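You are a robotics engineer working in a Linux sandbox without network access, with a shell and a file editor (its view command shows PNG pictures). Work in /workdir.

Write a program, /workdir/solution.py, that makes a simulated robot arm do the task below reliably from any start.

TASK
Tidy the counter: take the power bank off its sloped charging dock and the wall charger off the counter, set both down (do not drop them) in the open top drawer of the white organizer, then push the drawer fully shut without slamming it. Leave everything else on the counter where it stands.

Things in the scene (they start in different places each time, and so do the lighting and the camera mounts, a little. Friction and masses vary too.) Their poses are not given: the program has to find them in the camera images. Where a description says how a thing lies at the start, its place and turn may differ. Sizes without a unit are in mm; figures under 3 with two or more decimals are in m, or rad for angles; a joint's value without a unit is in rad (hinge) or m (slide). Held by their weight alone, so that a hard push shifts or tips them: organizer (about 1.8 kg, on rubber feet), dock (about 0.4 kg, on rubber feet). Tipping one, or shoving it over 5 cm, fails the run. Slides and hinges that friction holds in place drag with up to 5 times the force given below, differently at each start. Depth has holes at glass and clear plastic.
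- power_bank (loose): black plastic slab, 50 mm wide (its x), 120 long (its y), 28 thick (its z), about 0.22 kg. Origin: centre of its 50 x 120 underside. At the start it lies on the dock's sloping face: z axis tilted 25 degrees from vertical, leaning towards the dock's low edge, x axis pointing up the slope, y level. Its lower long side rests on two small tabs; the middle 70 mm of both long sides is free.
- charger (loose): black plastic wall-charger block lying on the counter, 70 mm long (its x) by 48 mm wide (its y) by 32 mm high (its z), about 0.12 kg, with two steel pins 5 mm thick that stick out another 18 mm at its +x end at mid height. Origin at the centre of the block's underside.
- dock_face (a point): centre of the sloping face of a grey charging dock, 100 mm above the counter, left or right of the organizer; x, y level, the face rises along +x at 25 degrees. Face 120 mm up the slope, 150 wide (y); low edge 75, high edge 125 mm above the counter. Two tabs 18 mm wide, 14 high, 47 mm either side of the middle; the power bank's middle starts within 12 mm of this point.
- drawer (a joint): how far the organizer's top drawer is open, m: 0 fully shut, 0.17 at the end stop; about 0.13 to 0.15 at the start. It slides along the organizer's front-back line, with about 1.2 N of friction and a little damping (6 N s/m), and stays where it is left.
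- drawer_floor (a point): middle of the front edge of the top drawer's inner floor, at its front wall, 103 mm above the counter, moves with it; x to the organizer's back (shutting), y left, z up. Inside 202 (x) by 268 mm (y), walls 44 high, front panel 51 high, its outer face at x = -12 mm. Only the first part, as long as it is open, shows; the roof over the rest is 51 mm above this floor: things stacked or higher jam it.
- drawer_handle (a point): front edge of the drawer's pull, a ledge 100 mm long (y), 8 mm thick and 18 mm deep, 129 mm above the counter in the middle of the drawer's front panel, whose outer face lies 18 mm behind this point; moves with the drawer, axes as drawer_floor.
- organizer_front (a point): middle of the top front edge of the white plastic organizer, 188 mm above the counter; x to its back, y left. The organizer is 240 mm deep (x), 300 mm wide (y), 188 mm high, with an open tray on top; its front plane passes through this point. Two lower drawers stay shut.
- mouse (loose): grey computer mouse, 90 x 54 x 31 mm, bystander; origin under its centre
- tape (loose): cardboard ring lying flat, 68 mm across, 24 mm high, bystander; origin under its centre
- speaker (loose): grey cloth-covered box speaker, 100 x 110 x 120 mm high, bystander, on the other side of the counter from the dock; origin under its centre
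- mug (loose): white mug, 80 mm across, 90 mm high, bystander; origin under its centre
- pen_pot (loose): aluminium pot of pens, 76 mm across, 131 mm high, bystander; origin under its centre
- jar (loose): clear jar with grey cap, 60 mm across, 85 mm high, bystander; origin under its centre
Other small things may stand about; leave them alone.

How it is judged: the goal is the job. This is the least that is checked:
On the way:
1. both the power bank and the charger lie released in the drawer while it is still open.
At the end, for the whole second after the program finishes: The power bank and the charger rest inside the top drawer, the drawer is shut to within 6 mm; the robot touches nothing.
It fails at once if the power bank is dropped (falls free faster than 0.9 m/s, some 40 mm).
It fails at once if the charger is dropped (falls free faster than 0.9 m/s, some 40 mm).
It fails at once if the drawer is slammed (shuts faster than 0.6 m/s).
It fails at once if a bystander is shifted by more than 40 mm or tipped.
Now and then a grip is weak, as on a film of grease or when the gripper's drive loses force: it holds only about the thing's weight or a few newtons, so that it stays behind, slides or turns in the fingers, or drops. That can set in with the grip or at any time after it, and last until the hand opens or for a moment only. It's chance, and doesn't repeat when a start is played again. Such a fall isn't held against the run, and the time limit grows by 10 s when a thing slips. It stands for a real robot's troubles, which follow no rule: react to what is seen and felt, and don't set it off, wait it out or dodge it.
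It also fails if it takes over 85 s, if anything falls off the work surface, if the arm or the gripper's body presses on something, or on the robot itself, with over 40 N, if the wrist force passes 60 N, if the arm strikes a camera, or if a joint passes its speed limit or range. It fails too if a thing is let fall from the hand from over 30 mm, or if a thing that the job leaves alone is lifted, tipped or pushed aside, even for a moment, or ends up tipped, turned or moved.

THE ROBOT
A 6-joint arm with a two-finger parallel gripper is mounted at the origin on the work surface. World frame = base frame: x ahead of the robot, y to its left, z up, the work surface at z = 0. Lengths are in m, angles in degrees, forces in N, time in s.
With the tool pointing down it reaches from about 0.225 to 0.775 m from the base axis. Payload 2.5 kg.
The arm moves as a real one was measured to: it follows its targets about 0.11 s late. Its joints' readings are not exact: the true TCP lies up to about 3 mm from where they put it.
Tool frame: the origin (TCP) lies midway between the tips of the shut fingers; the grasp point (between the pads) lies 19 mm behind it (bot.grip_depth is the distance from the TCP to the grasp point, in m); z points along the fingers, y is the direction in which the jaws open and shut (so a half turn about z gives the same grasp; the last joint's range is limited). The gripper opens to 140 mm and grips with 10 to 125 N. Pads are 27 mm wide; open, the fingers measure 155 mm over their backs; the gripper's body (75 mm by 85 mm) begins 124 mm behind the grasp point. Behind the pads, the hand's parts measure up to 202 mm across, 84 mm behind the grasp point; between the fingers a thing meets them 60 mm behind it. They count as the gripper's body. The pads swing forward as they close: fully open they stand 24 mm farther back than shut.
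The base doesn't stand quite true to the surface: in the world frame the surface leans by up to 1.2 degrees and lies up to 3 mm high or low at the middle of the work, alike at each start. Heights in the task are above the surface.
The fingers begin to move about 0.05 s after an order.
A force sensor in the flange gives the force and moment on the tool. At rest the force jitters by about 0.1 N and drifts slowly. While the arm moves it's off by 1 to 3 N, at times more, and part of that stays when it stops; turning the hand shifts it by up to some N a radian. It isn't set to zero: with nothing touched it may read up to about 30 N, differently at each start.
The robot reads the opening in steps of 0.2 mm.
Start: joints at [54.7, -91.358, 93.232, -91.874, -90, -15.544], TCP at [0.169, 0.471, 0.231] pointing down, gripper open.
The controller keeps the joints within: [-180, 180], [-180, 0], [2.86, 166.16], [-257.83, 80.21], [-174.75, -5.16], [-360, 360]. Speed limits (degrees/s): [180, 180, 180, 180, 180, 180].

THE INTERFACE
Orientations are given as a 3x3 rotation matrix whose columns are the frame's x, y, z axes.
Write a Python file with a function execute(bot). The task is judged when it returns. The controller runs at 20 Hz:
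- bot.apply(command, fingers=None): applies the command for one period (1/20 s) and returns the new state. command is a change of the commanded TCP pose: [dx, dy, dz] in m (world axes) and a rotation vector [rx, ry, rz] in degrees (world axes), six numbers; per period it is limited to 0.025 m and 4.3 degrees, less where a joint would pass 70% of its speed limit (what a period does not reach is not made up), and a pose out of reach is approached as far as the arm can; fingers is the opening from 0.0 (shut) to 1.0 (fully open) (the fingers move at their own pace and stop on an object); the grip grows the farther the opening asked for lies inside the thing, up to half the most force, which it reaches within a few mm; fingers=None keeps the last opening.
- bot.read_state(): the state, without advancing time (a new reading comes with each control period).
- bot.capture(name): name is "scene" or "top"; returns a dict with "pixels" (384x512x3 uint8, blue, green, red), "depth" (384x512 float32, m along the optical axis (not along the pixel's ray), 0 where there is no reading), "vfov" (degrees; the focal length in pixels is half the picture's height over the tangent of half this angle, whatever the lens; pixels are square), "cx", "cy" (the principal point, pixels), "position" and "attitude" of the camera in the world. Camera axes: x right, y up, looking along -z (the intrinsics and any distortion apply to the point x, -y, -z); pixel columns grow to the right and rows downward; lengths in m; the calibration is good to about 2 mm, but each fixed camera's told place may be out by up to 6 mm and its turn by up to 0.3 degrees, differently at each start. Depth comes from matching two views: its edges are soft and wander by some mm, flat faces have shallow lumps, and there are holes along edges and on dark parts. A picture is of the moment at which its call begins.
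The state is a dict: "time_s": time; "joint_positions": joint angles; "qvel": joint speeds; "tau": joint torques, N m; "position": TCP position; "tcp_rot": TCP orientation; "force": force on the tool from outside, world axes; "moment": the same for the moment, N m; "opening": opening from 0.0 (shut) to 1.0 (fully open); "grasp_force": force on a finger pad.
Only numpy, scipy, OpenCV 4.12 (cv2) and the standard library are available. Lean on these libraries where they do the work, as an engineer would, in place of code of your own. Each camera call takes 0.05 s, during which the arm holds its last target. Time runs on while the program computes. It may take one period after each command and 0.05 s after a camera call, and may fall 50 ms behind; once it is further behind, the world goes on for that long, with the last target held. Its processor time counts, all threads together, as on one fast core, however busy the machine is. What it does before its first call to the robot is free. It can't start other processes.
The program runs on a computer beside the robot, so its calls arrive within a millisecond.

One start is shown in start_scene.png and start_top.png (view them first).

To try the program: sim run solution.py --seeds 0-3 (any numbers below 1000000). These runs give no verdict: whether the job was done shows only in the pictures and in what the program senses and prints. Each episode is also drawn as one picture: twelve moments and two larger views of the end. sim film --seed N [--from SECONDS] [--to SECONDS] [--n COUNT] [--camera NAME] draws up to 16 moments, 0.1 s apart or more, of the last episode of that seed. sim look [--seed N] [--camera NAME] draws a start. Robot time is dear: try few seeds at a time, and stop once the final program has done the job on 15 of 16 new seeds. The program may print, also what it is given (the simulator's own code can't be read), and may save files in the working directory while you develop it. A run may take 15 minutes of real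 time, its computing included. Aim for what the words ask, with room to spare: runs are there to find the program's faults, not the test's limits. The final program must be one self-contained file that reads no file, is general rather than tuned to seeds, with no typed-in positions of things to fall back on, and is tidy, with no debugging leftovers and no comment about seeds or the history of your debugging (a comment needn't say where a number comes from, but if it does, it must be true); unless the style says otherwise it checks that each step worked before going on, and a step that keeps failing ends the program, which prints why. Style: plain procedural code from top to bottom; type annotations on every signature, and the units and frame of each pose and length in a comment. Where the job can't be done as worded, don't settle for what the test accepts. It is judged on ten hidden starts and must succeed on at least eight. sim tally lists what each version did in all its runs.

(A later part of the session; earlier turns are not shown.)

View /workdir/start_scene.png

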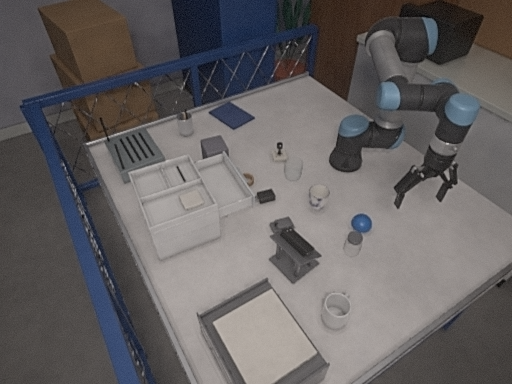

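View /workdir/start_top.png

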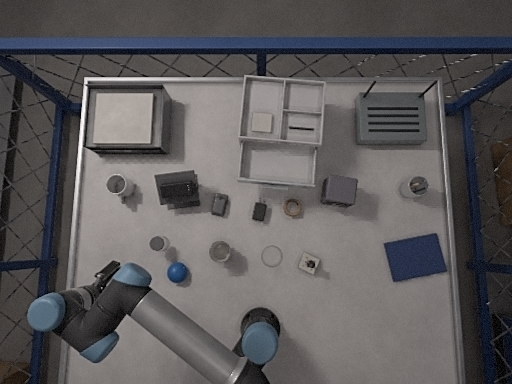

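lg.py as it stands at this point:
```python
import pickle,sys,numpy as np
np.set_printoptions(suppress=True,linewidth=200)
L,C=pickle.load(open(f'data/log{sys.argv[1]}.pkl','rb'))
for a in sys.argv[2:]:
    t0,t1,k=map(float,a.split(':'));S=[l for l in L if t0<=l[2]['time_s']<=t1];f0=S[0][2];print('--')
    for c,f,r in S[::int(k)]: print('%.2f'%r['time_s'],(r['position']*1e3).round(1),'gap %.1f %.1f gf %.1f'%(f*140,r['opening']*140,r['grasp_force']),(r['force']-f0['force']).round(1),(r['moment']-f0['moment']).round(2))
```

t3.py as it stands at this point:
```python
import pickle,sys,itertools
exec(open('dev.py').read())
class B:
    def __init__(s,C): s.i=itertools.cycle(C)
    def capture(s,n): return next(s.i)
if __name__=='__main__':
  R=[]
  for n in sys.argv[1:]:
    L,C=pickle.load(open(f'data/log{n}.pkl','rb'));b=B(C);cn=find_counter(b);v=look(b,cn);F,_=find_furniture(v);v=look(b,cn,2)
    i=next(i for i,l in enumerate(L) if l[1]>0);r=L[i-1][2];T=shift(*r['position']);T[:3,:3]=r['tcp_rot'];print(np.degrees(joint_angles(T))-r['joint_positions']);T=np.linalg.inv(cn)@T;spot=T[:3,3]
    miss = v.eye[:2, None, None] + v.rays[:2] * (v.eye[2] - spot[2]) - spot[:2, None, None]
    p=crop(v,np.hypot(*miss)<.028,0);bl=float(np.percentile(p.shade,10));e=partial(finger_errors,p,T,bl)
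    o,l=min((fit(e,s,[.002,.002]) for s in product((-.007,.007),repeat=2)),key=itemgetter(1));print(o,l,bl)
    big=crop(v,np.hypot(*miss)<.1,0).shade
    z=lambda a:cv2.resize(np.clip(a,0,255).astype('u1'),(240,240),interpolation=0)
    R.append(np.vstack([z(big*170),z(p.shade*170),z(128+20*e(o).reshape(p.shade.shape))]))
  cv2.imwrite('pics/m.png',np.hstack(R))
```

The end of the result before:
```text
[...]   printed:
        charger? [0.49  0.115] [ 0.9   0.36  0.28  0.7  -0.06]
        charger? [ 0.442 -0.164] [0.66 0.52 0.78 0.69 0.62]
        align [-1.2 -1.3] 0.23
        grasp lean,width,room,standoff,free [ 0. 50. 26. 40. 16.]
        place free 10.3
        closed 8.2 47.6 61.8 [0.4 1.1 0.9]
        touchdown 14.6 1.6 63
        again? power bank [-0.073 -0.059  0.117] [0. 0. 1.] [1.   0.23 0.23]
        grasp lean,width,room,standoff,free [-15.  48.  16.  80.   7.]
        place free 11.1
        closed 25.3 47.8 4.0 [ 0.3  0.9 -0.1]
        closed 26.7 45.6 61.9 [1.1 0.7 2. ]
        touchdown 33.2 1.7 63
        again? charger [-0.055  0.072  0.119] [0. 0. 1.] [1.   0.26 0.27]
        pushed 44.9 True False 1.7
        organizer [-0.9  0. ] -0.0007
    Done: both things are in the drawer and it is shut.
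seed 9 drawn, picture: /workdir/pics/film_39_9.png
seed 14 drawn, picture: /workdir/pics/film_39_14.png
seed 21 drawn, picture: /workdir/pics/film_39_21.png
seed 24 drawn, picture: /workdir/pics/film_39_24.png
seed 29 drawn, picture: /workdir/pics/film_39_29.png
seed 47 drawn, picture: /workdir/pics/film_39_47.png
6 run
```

```bash
cd /workdir; python3 lg.py 47 40:46:3; python3 lg.py 14 24:26.2:1;  python3 lg.py 21 28:32:2 38:39:1
```

View /workdir/pics/film_39_47.png

View /workdir/pics/film_39_21.png

```text
--
40.03 [ 387.2 -137.8  234.5] gap 0.0 0.8 gf 0.0 [0. 0. 0.] [0. 0. 0.]
40.18 [ 419.6 -118.9  235.2] gap 0.0 0.0 gf 0.0 [0.6 0.7 0. ] [ 0.02 -0.08  0.02]
40.33 [470.  -89.5 236.4] gap 0.0 0.0 gf 0.0 [1.6 0.4 1.3] [ 0.05 -0.36  0.05]
40.48 [527.5 -55.7 237.1] gap 0.0 0.0 gf 0.0 [ 2.4  0.6 -1.7] [ 0.13 -0.6   0.05]
40.63 [579. -25. 237.] gap 0.0 0.0 gf 0.0 [3.5 1.3 1.3] [ 0.15 -0.87  0.05]
40.78 [613.7  -4.  236.5] gap 0.0 0.0 gf 0.0 [3.1 1.4 0. ] [ 0.15 -0.97  0.03]
40.93 [630.2   6.1 236.3] gap 0.0 0.0 gf 0.0 [3.8 2.1 0.9] [ 0.13 -1.04  0.05]
41.08 [633.3   8.  236.4] gap 0.0 0.0 gf 0.0 [2.7 1.5 0.8] [ 0.06 -0.86  0.04]
41.23 [633.6   8.1 236. ] gap 0.0 0.0 gf 0.0 [2.  1.2 1.4] [ 0.04 -0.83  0.03]
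41.38 [633.8   8.  225.9] gap 0.0 0.0 gf 0.0 [2.2 0.9 2. ] [ 0.03 -0.83  0.04]
41.53 [633.9   7.9 204. ] gap 0.0 0.0 gf 0.0 [ 3.2  1.2 -0.1] [ 0.05 -0.87  0.05]
41.68 [633.9   7.9 188.6] gap 0.0 0.0 gf 0.0 [2.3 0.9 0.6] [ 0.04 -0.84  0.04]
41.83 [634.2   7.8 181.3] gap 0.0 0.0 gf 0.0 [2.4 1.  1.3] [ 0.04 -0.83  0.02]
41.98 [634.3   7.7 172.4] gap 0.0 0.0 gf 0.0 [2.6 1.1 0.7] [ 0.04 -0.85  0.04]
42.13 [634.4   7.7 163.4] gap 0.0 0.0 gf 0.0 [2.5 1.  1.3] [ 0.05 -0.85  0.04]
42.28 [634.5   7.6 154.4] gap 0.0 0.0 gf 0.0 [2.6 0.4 1.5] [ 0.02 -0.85  0.04]
42.43 [634.6   7.6 145.5] gap 0.0 0.0 gf 0.0 [2.  1.1 0.7] [ 0.07 -0.84  0.04]
42.58 [634.5   7.6 140.9] gap 0.0 0.0 gf 0.0 [2.8 1.3 1. ] [ 0.05 -0.89  0.04]
42.73 [630.1   8.  140.5] gap 0.0 0.0 gf 0.0 [1.7 1.  1.2] [ 0.03 -0.84  0.02]
42.88 [622.    8.8 140.5] gap 0.0 -0.0 gf 2.9 [ 8.8  0.5 -3.5] [-0.14 -2.86  0.08]
43.03 [613.3   9.6 140.4] gap 0.0 -0.0 gf 2.9 [ 8.2  0.2 -2.5] [-0.16 -2.84  0.06]
43.18 [604.5  10.4 140.3] gap 0.0 -0.0 gf 2.9 [ 8.4  0.7 -3.1] [-0.14 -2.82  0.06]
43.33 [595.6  11.3 140.2] gap 0.0 -0.0 gf 2.9 [ 8.5  1.1 -2.9] [-0.15 -2.84  0.08]
43.48 [586.8  12.1 140.1] gap 0.0 -0.0 gf 2.9 [ 8.7  0.4 -2.6] [-0.15 -2.82  0.07]
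43.63 [577.9  13.  140. ] gap 0.0 -0.0 gf 2.9 [ 8.9 -0.2 -2.4] [-0.17 -2.82  0.07]
43.78 [569.1  13.8 139.9] gap 0.0 -0.0 gf 2.9 [ 8.4 -0.4 -2.6] [-0.15 -2.8   0.06]
43.93 [560.2  14.7 139.8] gap 0.0 -0.0 gf 2.9 [ 8.2 -0.1 -2.8] [-0.15 -2.8   0.06]
44.08 [551.4  15.5 139.7] gap 0.0 -0.0 gf 2.9 [ 8.   0.3 -2.5] [-0.16 -2.81  0.07]
44.23 [542.5  16.4 139.5] gap 0.0 -0.0 gf 2.9 [ 8.2  0.2 -2.5] [-0.15 -2.82  0.06]
44.38 [533.7  17.2 139.4] gap 0.0 -0.0 gf 2.9 [ 8.4  0.4 -1.6] [-0.17 -2.82  0.05]
44.53 [527.   17.9 139.4] gap 0.0 -0.0 gf 2.5 [ 6.7  0.4 -2.8] [-0.11 -2.49  0.05]
44.68 [528.4  17.8 139.3] gap 0.0 0.0 gf 0.0 [1.7 1.6 0.2] [ 0.08 -0.78  0.04]
44.83 [532.7  17.4 142.2] gap 0.0 0.0 gf 0.0 [ 2.7  1.3 -0.4] [ 0.05 -0.85  0.03]
44.98 [533.   17.4 159.7] gap 0.0 0.0 gf 0.0 [ 3.1  1.8 -0.3] [ 0.07 -0.85  0.04]
45.13 [533.   17.5 192.2] gap 0.0 0.0 gf 0.0 [2.5 1.2 1.4] [ 0.05 -0.84  0.04]
45.28 [532.8  17.6 221.4] gap 0.0 0.0 gf 0.0 [2.2 0.4 2.2] [ 0.03 -0.85  0.04]
45.43 [531.9  18.4 233.9] gap 0.0 0.0 gf 0.0 [3.2 1.4 1.5] [-0.04 -0.93  0.04]
45.58 [523.2  28.8 235. ] gap 0.0 0.0 gf 0.0 [ 4.  -1.3  0.4] [-0.15 -0.97  0.03]
45.73 [502.4  54.3 234.9] gap 0.0 0.0 gf 0.0 [ 2.7 -1.1  1.4] [-0.11 -0.95  0.05]
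45.88 [469.   95.4 234.6] gap 0.0 0.0 gf 0.0 [4.9 0.  0.4] [-0.07 -0.96  0.09]
--
24.03 [ 425.3 -109.6    7.3] gap 52.0 54.1 gf 0.0 [0. 0. 0.] [0. 0. 0.]
24.08 [ 425.3 -109.6    7.3] gap 50.0 52.1 gf 0.0 [0.1 0.3 0.3] [ 0.01 -0.    0.  ]
24.13 [ 425.3 -109.7    7.3] gap 48.0 50.1 gf 0.2 [ 0.2 -0.3 -0.1] [-0.13 -0.04 -0.02]
24.18 [ 425.3 -109.7    7.3] gap 46.0 48.1 gf 0.1 [-0.4  0.3 -0.1] [0.12 0.04 0.01]
24.23 [ 425.5 -109.7    7.5] gap 44.0 47.0 gf 27.6 [0.1 0.1 2.6] [0.14 0.06 0.01]
24.28 [ 425.6 -109.8    7.6] gap 42.0 46.0 gf 55.0 [-1.   0.2  6.1] [0.32 0.22 0.03]
24.33 [ 425.6 -109.9    7.7] gap 40.0 45.8 gf 61.4 [-0.6  0.5  5.8] [0.27 0.09 0.02]
24.38 [ 425.6 -109.9    7.7] gap 38.0 45.8 gf 61.7 [ 0.5 -0.1  2.8] [-0.05 -0.3  -0.05]
24.43 [ 425.6 -109.9    7.7] gap 36.0 45.8 gf 61.6 [ 0.8 -0.3  1.9] [-0.02 -0.29 -0.04]
24.48 [ 425.3 -109.7    7.6] gap 36.0 47.1 gf 21.9 [ 0.   0.4 -2.2] [ 0.01  0.09 -0.  ]
24.53 [ 425.2 -109.6    7.5] gap 36.0 47.3 gf 17.2 [ 0.  -0.1 -2.5] [-0.01  0.07 -0.01]
24.58 [ 425.  -109.6    8.2] gap 36.0 47.5 gf 16.5 [ 0.4 -0.1 -2.7] [-0.01  0.05 -0.01]
24.63 [ 424.6 -109.6   10.2] gap 36.0 47.5 gf 15.9 [ 0.  -0.2 -2.6] [-0.    0.06 -0.01]
24.68 [ 424.3 -109.8   13.4] gap 36.0 47.3 gf 14.7 [-0.5  0.1 -1.8] [-0.02  0.04 -0.  ]
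24.73 [ 423.9 -110.1   17.1] gap 36.0 47.3 gf 13.1 [-0.9  0.2 -2.1] [ 0.02  0.03 -0.02]
24.78 [ 423.5 -110.3   20.9] gap 36.0 47.3 gf 12.0 [ 0.4  0.3 -1.9] [0.01 0.03 0.01]
24.83 [ 423.  -110.5   24.8] gap 36.0 47.3 gf 11.0 [ 0.2  0.3 -1.4] [ 0.    0.01 -0.  ]
24.88 [ 422.5 -110.7   28.8] gap 36.0 47.1 gf 14.4 [ 0.2  0.3 -1.1] [-0.    0.02 -0.  ]
24.93 [ 422.  -110.9   32.7] gap 36.0 46.6 gf 16.0 [ 0.1  0.5 -1.7] [-0.01  0.05 -0.01]
24.98 [ 421.5 -111.1   36.7] gap 36.0 41.5 gf 0.0 [ 0.3  0.8 -0.9] [ 0.02 -0.01  0.  ]
25.03 [ 421.1 -111.3   40.7] gap 36.0 36.2 gf 0.0 [ 0.3  0.6 -0.7] [ 0.    0.   -0.01]
25.08 [ 420.6 -111.6   44.6] gap 38.0 36.0 gf 0.0 [ 0.5  0.8 -0.3] [ 0.02  0.01 -0.  ]
25.13 [ 420.5 -111.8   47.2] gap 40.0 38.0 gf 0.0 [-0.  -0.  -0.1] [ 0.01  0.01 -0.01]
25.18 [ 420.3 -111.8   48.4] gap 42.0 40.0 gf 0.0 [ 0.2  0.1 -0.3] [ 0.02 -0.   -0.02]
25.23 [ 420.1 -111.8   48.8] gap 44.0 42.0 gf 0.0 [-0.4 -0.1 -0.2] [ 0.02  0.01 -0.02]
25.28 [ 420.1 -111.8   48.9] gap 46.0 44.0 gf 0.0 [-0.4  0.  -0.8] [ 0.01 -0.01 -0.02]
25.33 [ 420.  -111.8   49. ] gap 48.0 46.0 gf 0.0 [-0.6 -0.1 -0.4] [ 0.01  0.01 -0.01]
25.38 [ 420.  -111.8   49. ] gap 50.0 48.0 gf 0.0 [-0.6 -0.  -0.7] [ 0.02  0.   -0.01]
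25.43 [ 420.  -111.7   49. ] gap 52.0 50.0 gf 0.0 [-0.7  0.  -0.8] [ 0.02  0.   -0.02]
25.48 [ 420.  -111.7   49. ] gap 54.0 52.0 gf 0.0 [-0.5  0.2 -0.7] [ 0.02  0.   -0.02]
25.53 [ 420.  -111.7   49. ] gap 56.0 53.9 gf 0.0 [-0.7  0.  -1. ] [ 0.02 -0.   -0.01]
25.58 [ 420.  -111.7   49. ] gap 58.0 55.9 gf 0.0 [-0.5  0.  -0.8] [ 0.02  0.   -0.02]
25.63 [ 420.  -111.7   49. ] gap 60.0 57.9 gf 0.0 [-0.8 -0.2 -0.6] [ 0.02 -0.01 -0.01]
25.68 [ 420.  -111.7   49. ] gap 62.0 59.9 gf 0.0 [-0.7 -0.1 -0.7] [ 0.02  0.   -0.02]
25.73 [ 420.  -111.7   49. ] gap 64.0 61.9 gf 0.0 [-0.7  0.1 -0.6] [ 0.01  0.   -0.01]
25.78 [ 420.  -111.7   49. ] gap 66.0 63.9 gf 0.0 [-0.7  0.1 -0.8] [ 0.02  0.01 -0.01]
25.83 [ 420.  -111.7   49. ] gap 68.0 65.9 gf 0.0 [-0.8  0.2 -0.7] [ 0.02  0.01 -0.02]
25.88 [ 420.  -111.7   49. ] gap 70.0 67.9 gf 0.0 [-1.   0.1 -0.9] [ 0.02  0.   -0.02]
25.93 [ 420.  -111.7   49. ] gap 72.0 69.9 gf 0.0 [-1.1 -0.2 -0.9] [ 0.02 -0.   -0.02]
25.98 [ 420.  -111.7   49. ] gap 74.0 71.9 gf 0.0 [-0.8  0.1 -0.8] [ 0.01  0.01 -0.02]
26.03 [ 420.  -111.7   49. ] gap 74.0 73.9 gf 0.0 [-0.8  0.  -0.6] [ 0.02  0.   -0.02]
26.08 [ 420.  -111.7   49. ] gap 74.0 74.0 gf 0.0 [-0.7 -0.1 -0.7] [ 0.02 -0.   -0.02]
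26.13 [ 419.9 -111.7   49. ] gap 74.0 74.0 gf 0.0 [-0.3  0.1 -1.2] [ 0.02 -0.   -0.01]
26.18 [ 419.7 -111.7   49.8] gap 74.0 74.0 gf 0.0 [ 0.1  0.3 -1.6] [ 0.02  0.   -0.01]
--
28.01 [487.2  72.1  55. ] gap 74.0 74.0 gf 0.0 [0. 0. 0.] [0. 0. 0.]
28.11 [489.7  73.5  52.3] gap 74.0 74.0 gf 0.0 [0.3 0.2 0.1] [ 0.    0.   -0.01]
28.21 [492.1  74.9  49.5] gap 74.0 74.0 gf 0.0 [ 1.2  0.4 -0.3] [ 0. -0. -0.]
28.31 [494.5  76.2  46.8] gap 74.0 74.0 gf 0.0 [0.7 0.6 0.2] [-0.   -0.01 -0.02]
28.41 [497.   77.6  44.1] gap 74.0 74.0 gf 0.0 [ 0.1  0.6 -0.1] [ 0.   -0.01 -0.02]
28.51 [499.4  78.9  41.3] gap 74.0 74.0 gf 0.0 [ 0.2  0.4 -0.4] [-0.01 -0.02 -0.01]
28.61 [501.8  80.3  38.6] gap 74.0 74.0 gf 0.0 [ 1.1 -0.7  0. ] [-0.    0.    0.03]
28.71 [504.3  81.7  35.9] gap 74.0 74.0 gf 0.0 [ 0.5 -0.2  0.5] [-0.    0.01  0.02]
28.81 [506.7  83.   33.1] gap 74.0 74.0 gf 0.0 [ 0.4  0.6 -0.9] [ 0.01 -0.04 -0.02]
28.91 [509.1  84.4  30.4] gap 74.0 74.0 gf 0.0 [0.  0.5 0.2] [-0.  0. -0.]
29.01 [511.6  85.7  27.7] gap 74.0 74.0 gf 0.0 [ 1.   0.2 -0.4] [-0.   -0.02  0.  ]
29.11 [514.   87.1  25. ] gap 74.0 74.0 gf 0.0 [ 0.2  0.3 -0. ] [-0.   -0.01  0.  ]
29.21 [516.4  88.4  22.2] gap 74.0 74.0 gf 0.0 [ 0.  -0.   0.1] [ 0. -0.  0.]
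29.31 [518.9  89.8  19.5] gap 74.0 74.0 gf 0.0 [ 0.6 -0.1  0.5] [-0.   -0.   -0.01]
29.41 [521.2  91.1  16.8] gap 74.0 74.0 gf 0.0 [ 1.3  0.  -0.6] [-0.01 -0.01  0.  ]
29.51 [522.3  91.8  15.4] gap 72.0 74.0 gf 0.0 [1.4 0.5 0.1] [ 0.   -0.02 -0.01]
29.61 [522.5  91.9  15.2] gap 68.0 70.1 gf 0.0 [1.1 0.1 0. ] [ 0.01 -0.01 -0.01]
29.71 [522.6  91.9  15.2] gap 64.0 66.1 gf 0.0 [ 1.1 -0.1 -0.1] [-0.   -0.02 -0.01]
29.81 [522.6  91.9  15.2] gap 60.0 62.1 gf 0.0 [ 0.9  0.3 -0.1] [ 0.   -0.01 -0.01]
29.91 [522.6  91.9  15.2] gap 56.0 58.1 gf 0.0 [0.7 0.2 0. ] [-0.   -0.01 -0.01]
30.01 [522.6  91.9  15.3] gap 52.0 54.1 gf 0.0 [0.6 0.6 0.2] [ 0.01  0.01 -0.01]
30.11 [522.6  91.9  15.3] gap 48.0 50.1 gf 0.0 [ 0.7 -0.  -0.3] [-0.01 -0.02 -0.02]
30.21 [522.7  91.9  15.4] gap 44.0 47.0 gf 25.8 [-0.5  0.1  2.5] [ 0.21 -0.26  0.04]
30.31 [522.8  91.9  15.6] gap 40.0 45.3 gf 62.5 [0.7 0.6 2.9] [ 0.44 -0.68 -0.01]
30.41 [522.8  91.9  15.6] gap 36.0 45.3 gf 62.4 [1.3 0.5 1.9] [ 0.31 -0.64 -0.1 ]
30.51 [522.7  91.9  15.6] gap 36.0 45.3 gf 62.3 [1.5 0.8 0.6] [ 0.19 -0.34 -0.05]
30.61 [520.5  90.9  17.2] gap 36.0 45.3 gf 62.2 [ 1.   0.4 -2.5] [-0.17  0.25 -0.02]
30.71 [516.3  88.5  22. ] gap 36.0 45.3 gf 62.2 [ 0.4  0.6 -1.9] [-0.16  0.25 -0.03]
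30.81 [511.5  85.7  27.5] gap 36.0 45.3 gf 62.2 [ 1.1  1.1 -1.5] [-0.16  0.26 -0.03]
30.91 [506.5  82.9  33.1] gap 36.0 45.3 gf 62.2 [ 1.4 -0.1 -1.3] [-0.16  0.24 -0.  ]
31.01 [501.6  80.1  38.7] gap 36.0 45.3 gf 62.2 [ 0.9 -0.  -1.8] [-0.17  0.27 -0.01]
31.11 [496.6  77.4  44.3] gap 36.0 45.3 gf 62.2 [ 0.8  0.2 -1.1] [-0.17  0.28 -0.01]
31.21 [491.6  74.5  49.9] gap 36.0 45.3 gf 62.2 [ 0.2  0.5 -1.8] [-0.16  0.28 -0.01]
31.31 [486.6  71.8  55.5] gap 36.0 45.3 gf 62.2 [ 0.9  0.4 -1.5] [-0.16  0.26 -0.03]
31.41 [481.6  69.   61.1] gap 36.0 45.3 gf 62.2 [ 0.7  0.3 -1.8] [-0.17  0.25 -0.02]
31.51 [476.7  66.2  66.6] gap 36.0 45.3 gf 62.2 [ 0.4  0.1 -1.3] [-0.16  0.25 -0.02]
31.61 [473.6  64.5  71.1] gap 36.0 45.3 gf 62.2 [-0.1  0.1 -2.2] [-0.21  0.35 -0.01]
31.71 [472.6  64.1  77.5] gap 36.0 45.3 gf 62.2 [ 0.4  0.4 -2.6] [-0.23  0.38 -0.01]
31.81 [472.4  64.1  90.5] gap 36.0 45.3 gf 62.2 [ 1.4  0.2 -2.2] [-0.2   0.35 -0.02]
31.91 [472.4  64.  108.5] gap 36.0 45.3 gf 62.2 [ 1.   0.5 -1.2] [-0.17  0.29 -0.03]
--
38.01 [365.  -84.   20.6] gap 36.0 45.3 gf 62.2 [0. 0. 0.] [0. 0. 0.]
38.06 [365.1 -83.5  20. ] gap 36.0 45.3 gf 62.2 [-0.1  0.3  0.1] [-0.    0.   -0.02]
38.11 [365.2 -82.9  19.5] gap 36.0 45.3 gf 62.2 [ 0.1 -0.1 -0.3] [ 0.02 -0.01 -0.  ]
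38.16 [365.2 -82.4  18.9] gap 36.0 45.3 gf 62.2 [ 0.8  0.  -0.6] [ 0.03 -0.02  0.01]
38.21 [365.3 -81.8  18.3] gap 36.0 45.3 gf 62.2 [ 0.2 -0.3 -1. ] [ 0.04 -0.02  0.  ]
38.26 [365.4 -81.2  17.8] gap 36.0 45.3 gf 62.2 [ 0.  -0.4 -0.7] [ 0.02 -0.01  0.01]
38.31 [365.4 -80.7  17.2] gap 36.0 45.3 gf 62.2 [ 0.  -0.6 -1.3] [ 0.04 -0.02  0.01]
38.36 [365.5 -80.1  16.7] gap 36.0 45.3 gf 62.2 [ 0.8 -0.1 -1.1] [ 0.04 -0.03  0.01]
38.41 [365.6 -79.6  16.1] gap 36.0 45.3 gf 62.2 [ 0.2 -0.  -0.8] [ 0.03 -0.02  0.01]
38.46 [365.7 -79.   15.8] gap 36.0 45.3 gf 63.8 [-2.2 -4.  19.4] [3.79 0.4  0.5 ]
38.51 [366.  -78.5  15.7] gap 36.0 45.3 gf 64.5 [-3.5 -5.5 28.8] [5.57 0.57 0.73]
38.56 [365.9 -78.5  15.9] gap 44.3 45.3 gf 63.1 [-1.   0.5 14.3] [3.54 0.14 0.24]
38.61 [365.9 -78.6  15.9] gap 46.2 45.3 gf 62.6 [0.8 1.8 7.4] [ 2.29 -0.18 -0.08]
38.66 [365.8 -78.8  15.9] gap 48.2 46.5 gf 35.4 [0.4 0.7 2.8] [ 1.08 -0.1  -0.06]
38.71 [365.8 -79.   15.8] gap 50.2 48.1 gf 3.4 [ 0.  -0.3 -0.2] [ 0.14 -0.02 -0.01]
38.76 [365.8 -79.   15.8] gap 52.1 50.1 gf 0.0 [ 0.  -0.1  0.7] [ 0.34 -0.05  0.01]
38.81 [365.8 -79.   15.8] gap 54.1 52.1 gf 0.0 [ 0.1 -0.2  0.7] [ 0.35 -0.05  0.01]
38.86 [365.8 -79.   15.8] gap 56.0 53.9 gf 0.0 [ 0.2 -0.1  0.7] [ 0.34 -0.05  0.01]
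38.91 [365.8 -79.   15.8] gap 58.0 55.9 gf 0.0 [ 0.1 -0.5  0.8] [ 0.35 -0.04  0.01]
38.96 [365.8 -79.   15.8] gap 58.0 57.9 gf 0.0 [ 0.1 -0.   0.8] [ 0.35 -0.05  0.01]
```

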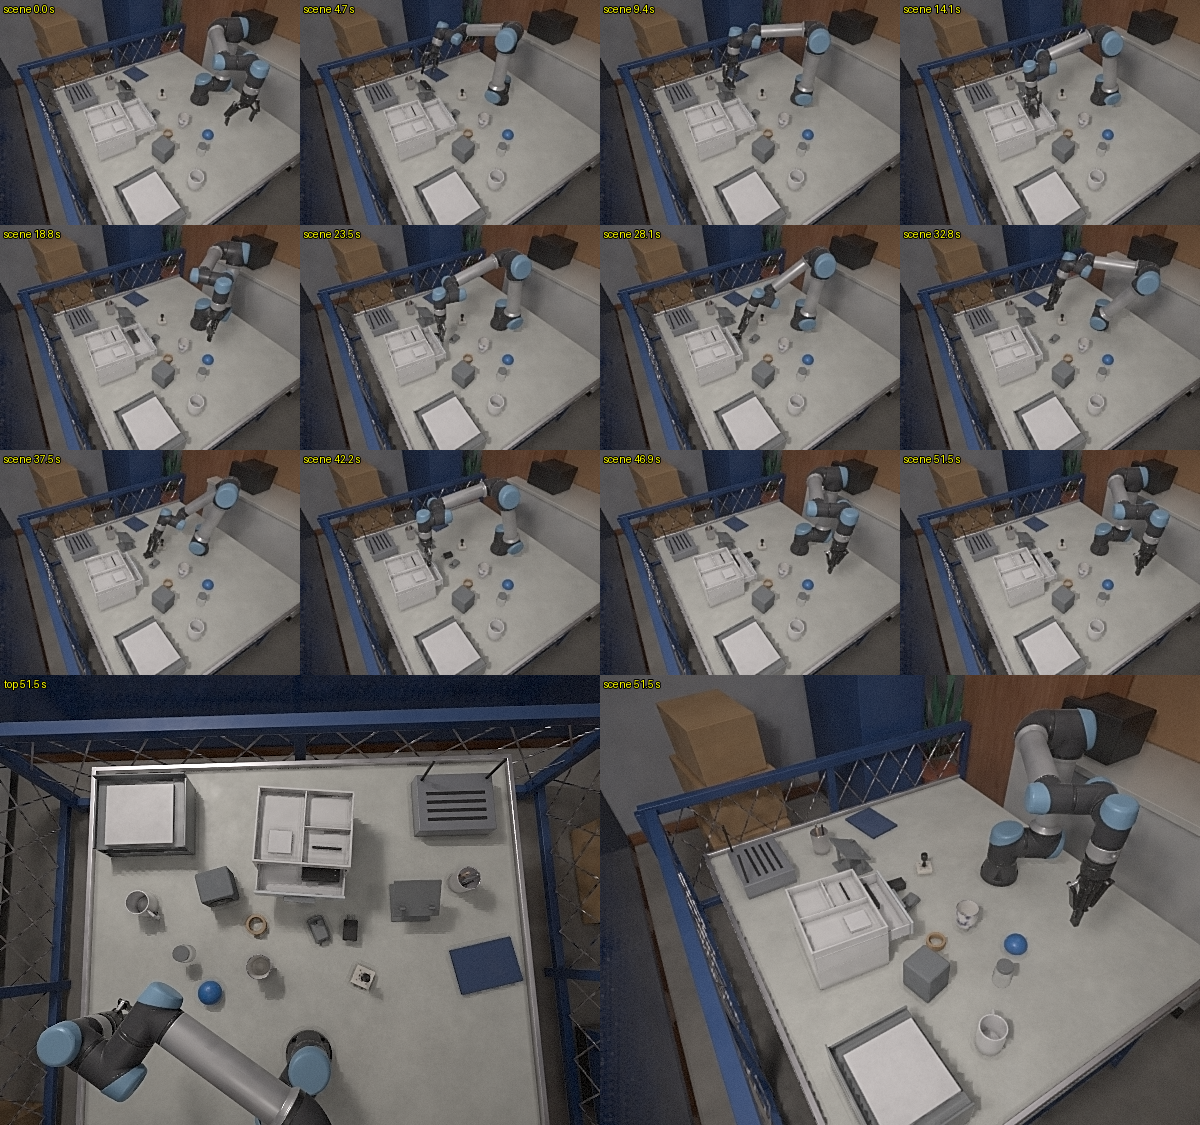

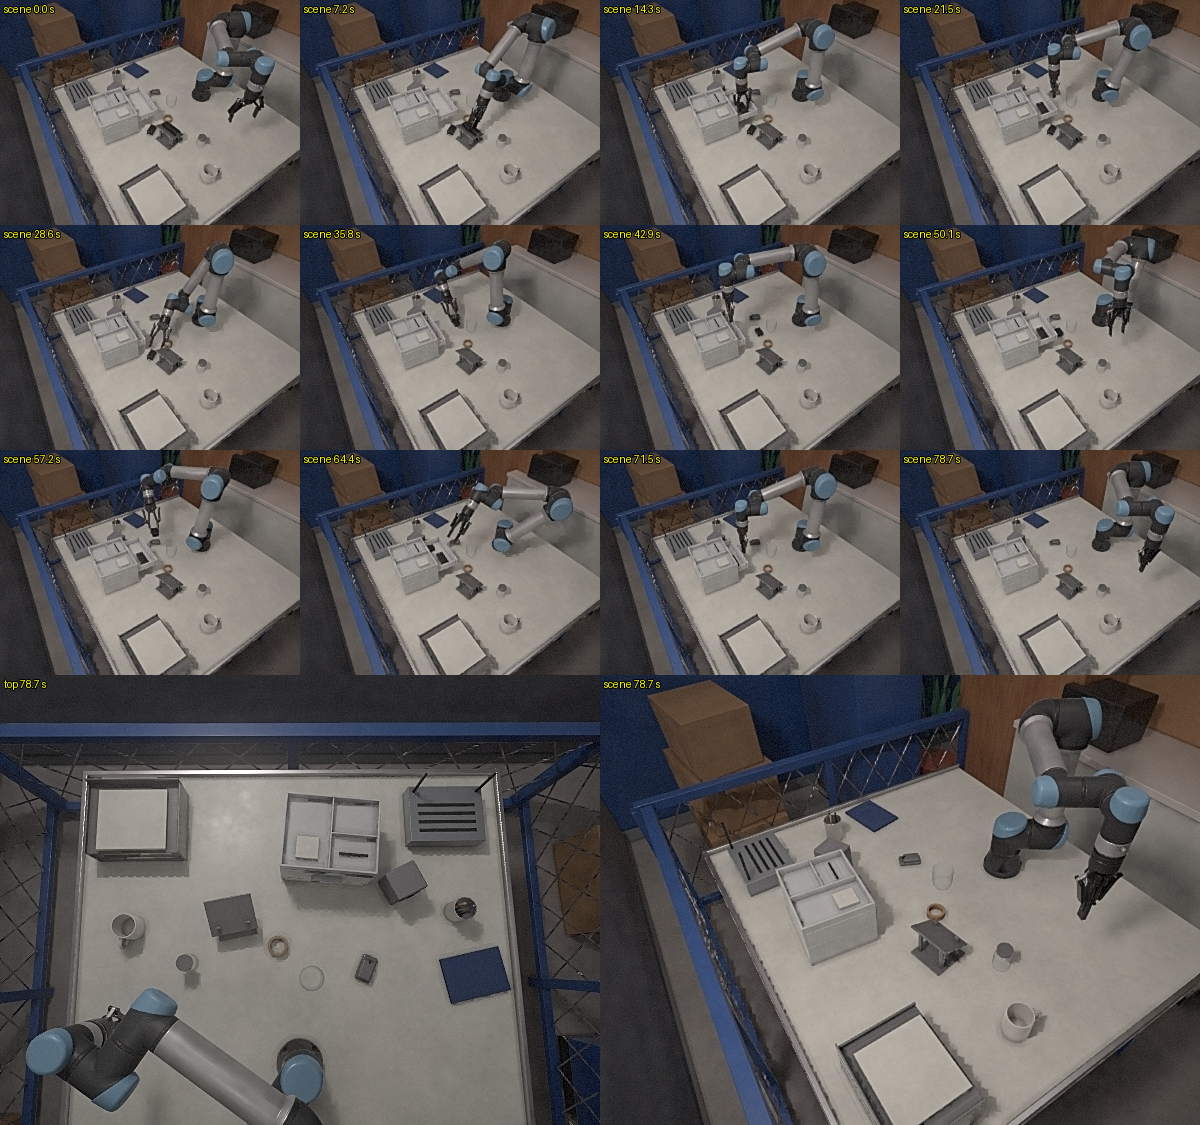

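```bash
cd /workdir; f=$(sim film --seed 47 --from 42.5 --to 48.5 --n 12 --camera scene | grep -o '/workdir.*png'); cp $f pics/m.png; python3 - <<'E'
from t3 import *
L,C=pickle.load(open('data/log47.pkl','rb'));b=B(C);cn=find_counter(b)
for n in(4,2,4,4,4):
    v=look(b,cn,n)
    if n==4: o,op=find_organizer(v);print(o[:2,3],np.degrees(o[1,0]),op)
E
```

View /workdir/pics/m.png

```text
[0.6661987  0.00894205] -5.4828798918071735 0.14715432091458955
[0.66603637 0.00925093] -5.464234900400856 0.14720886089224458
[0.60283836 0.01659629] -5.825838675724443 0.08358858118921186
[0.60363146 0.01609118] -5.666239993704324 0.08463055197144574
```

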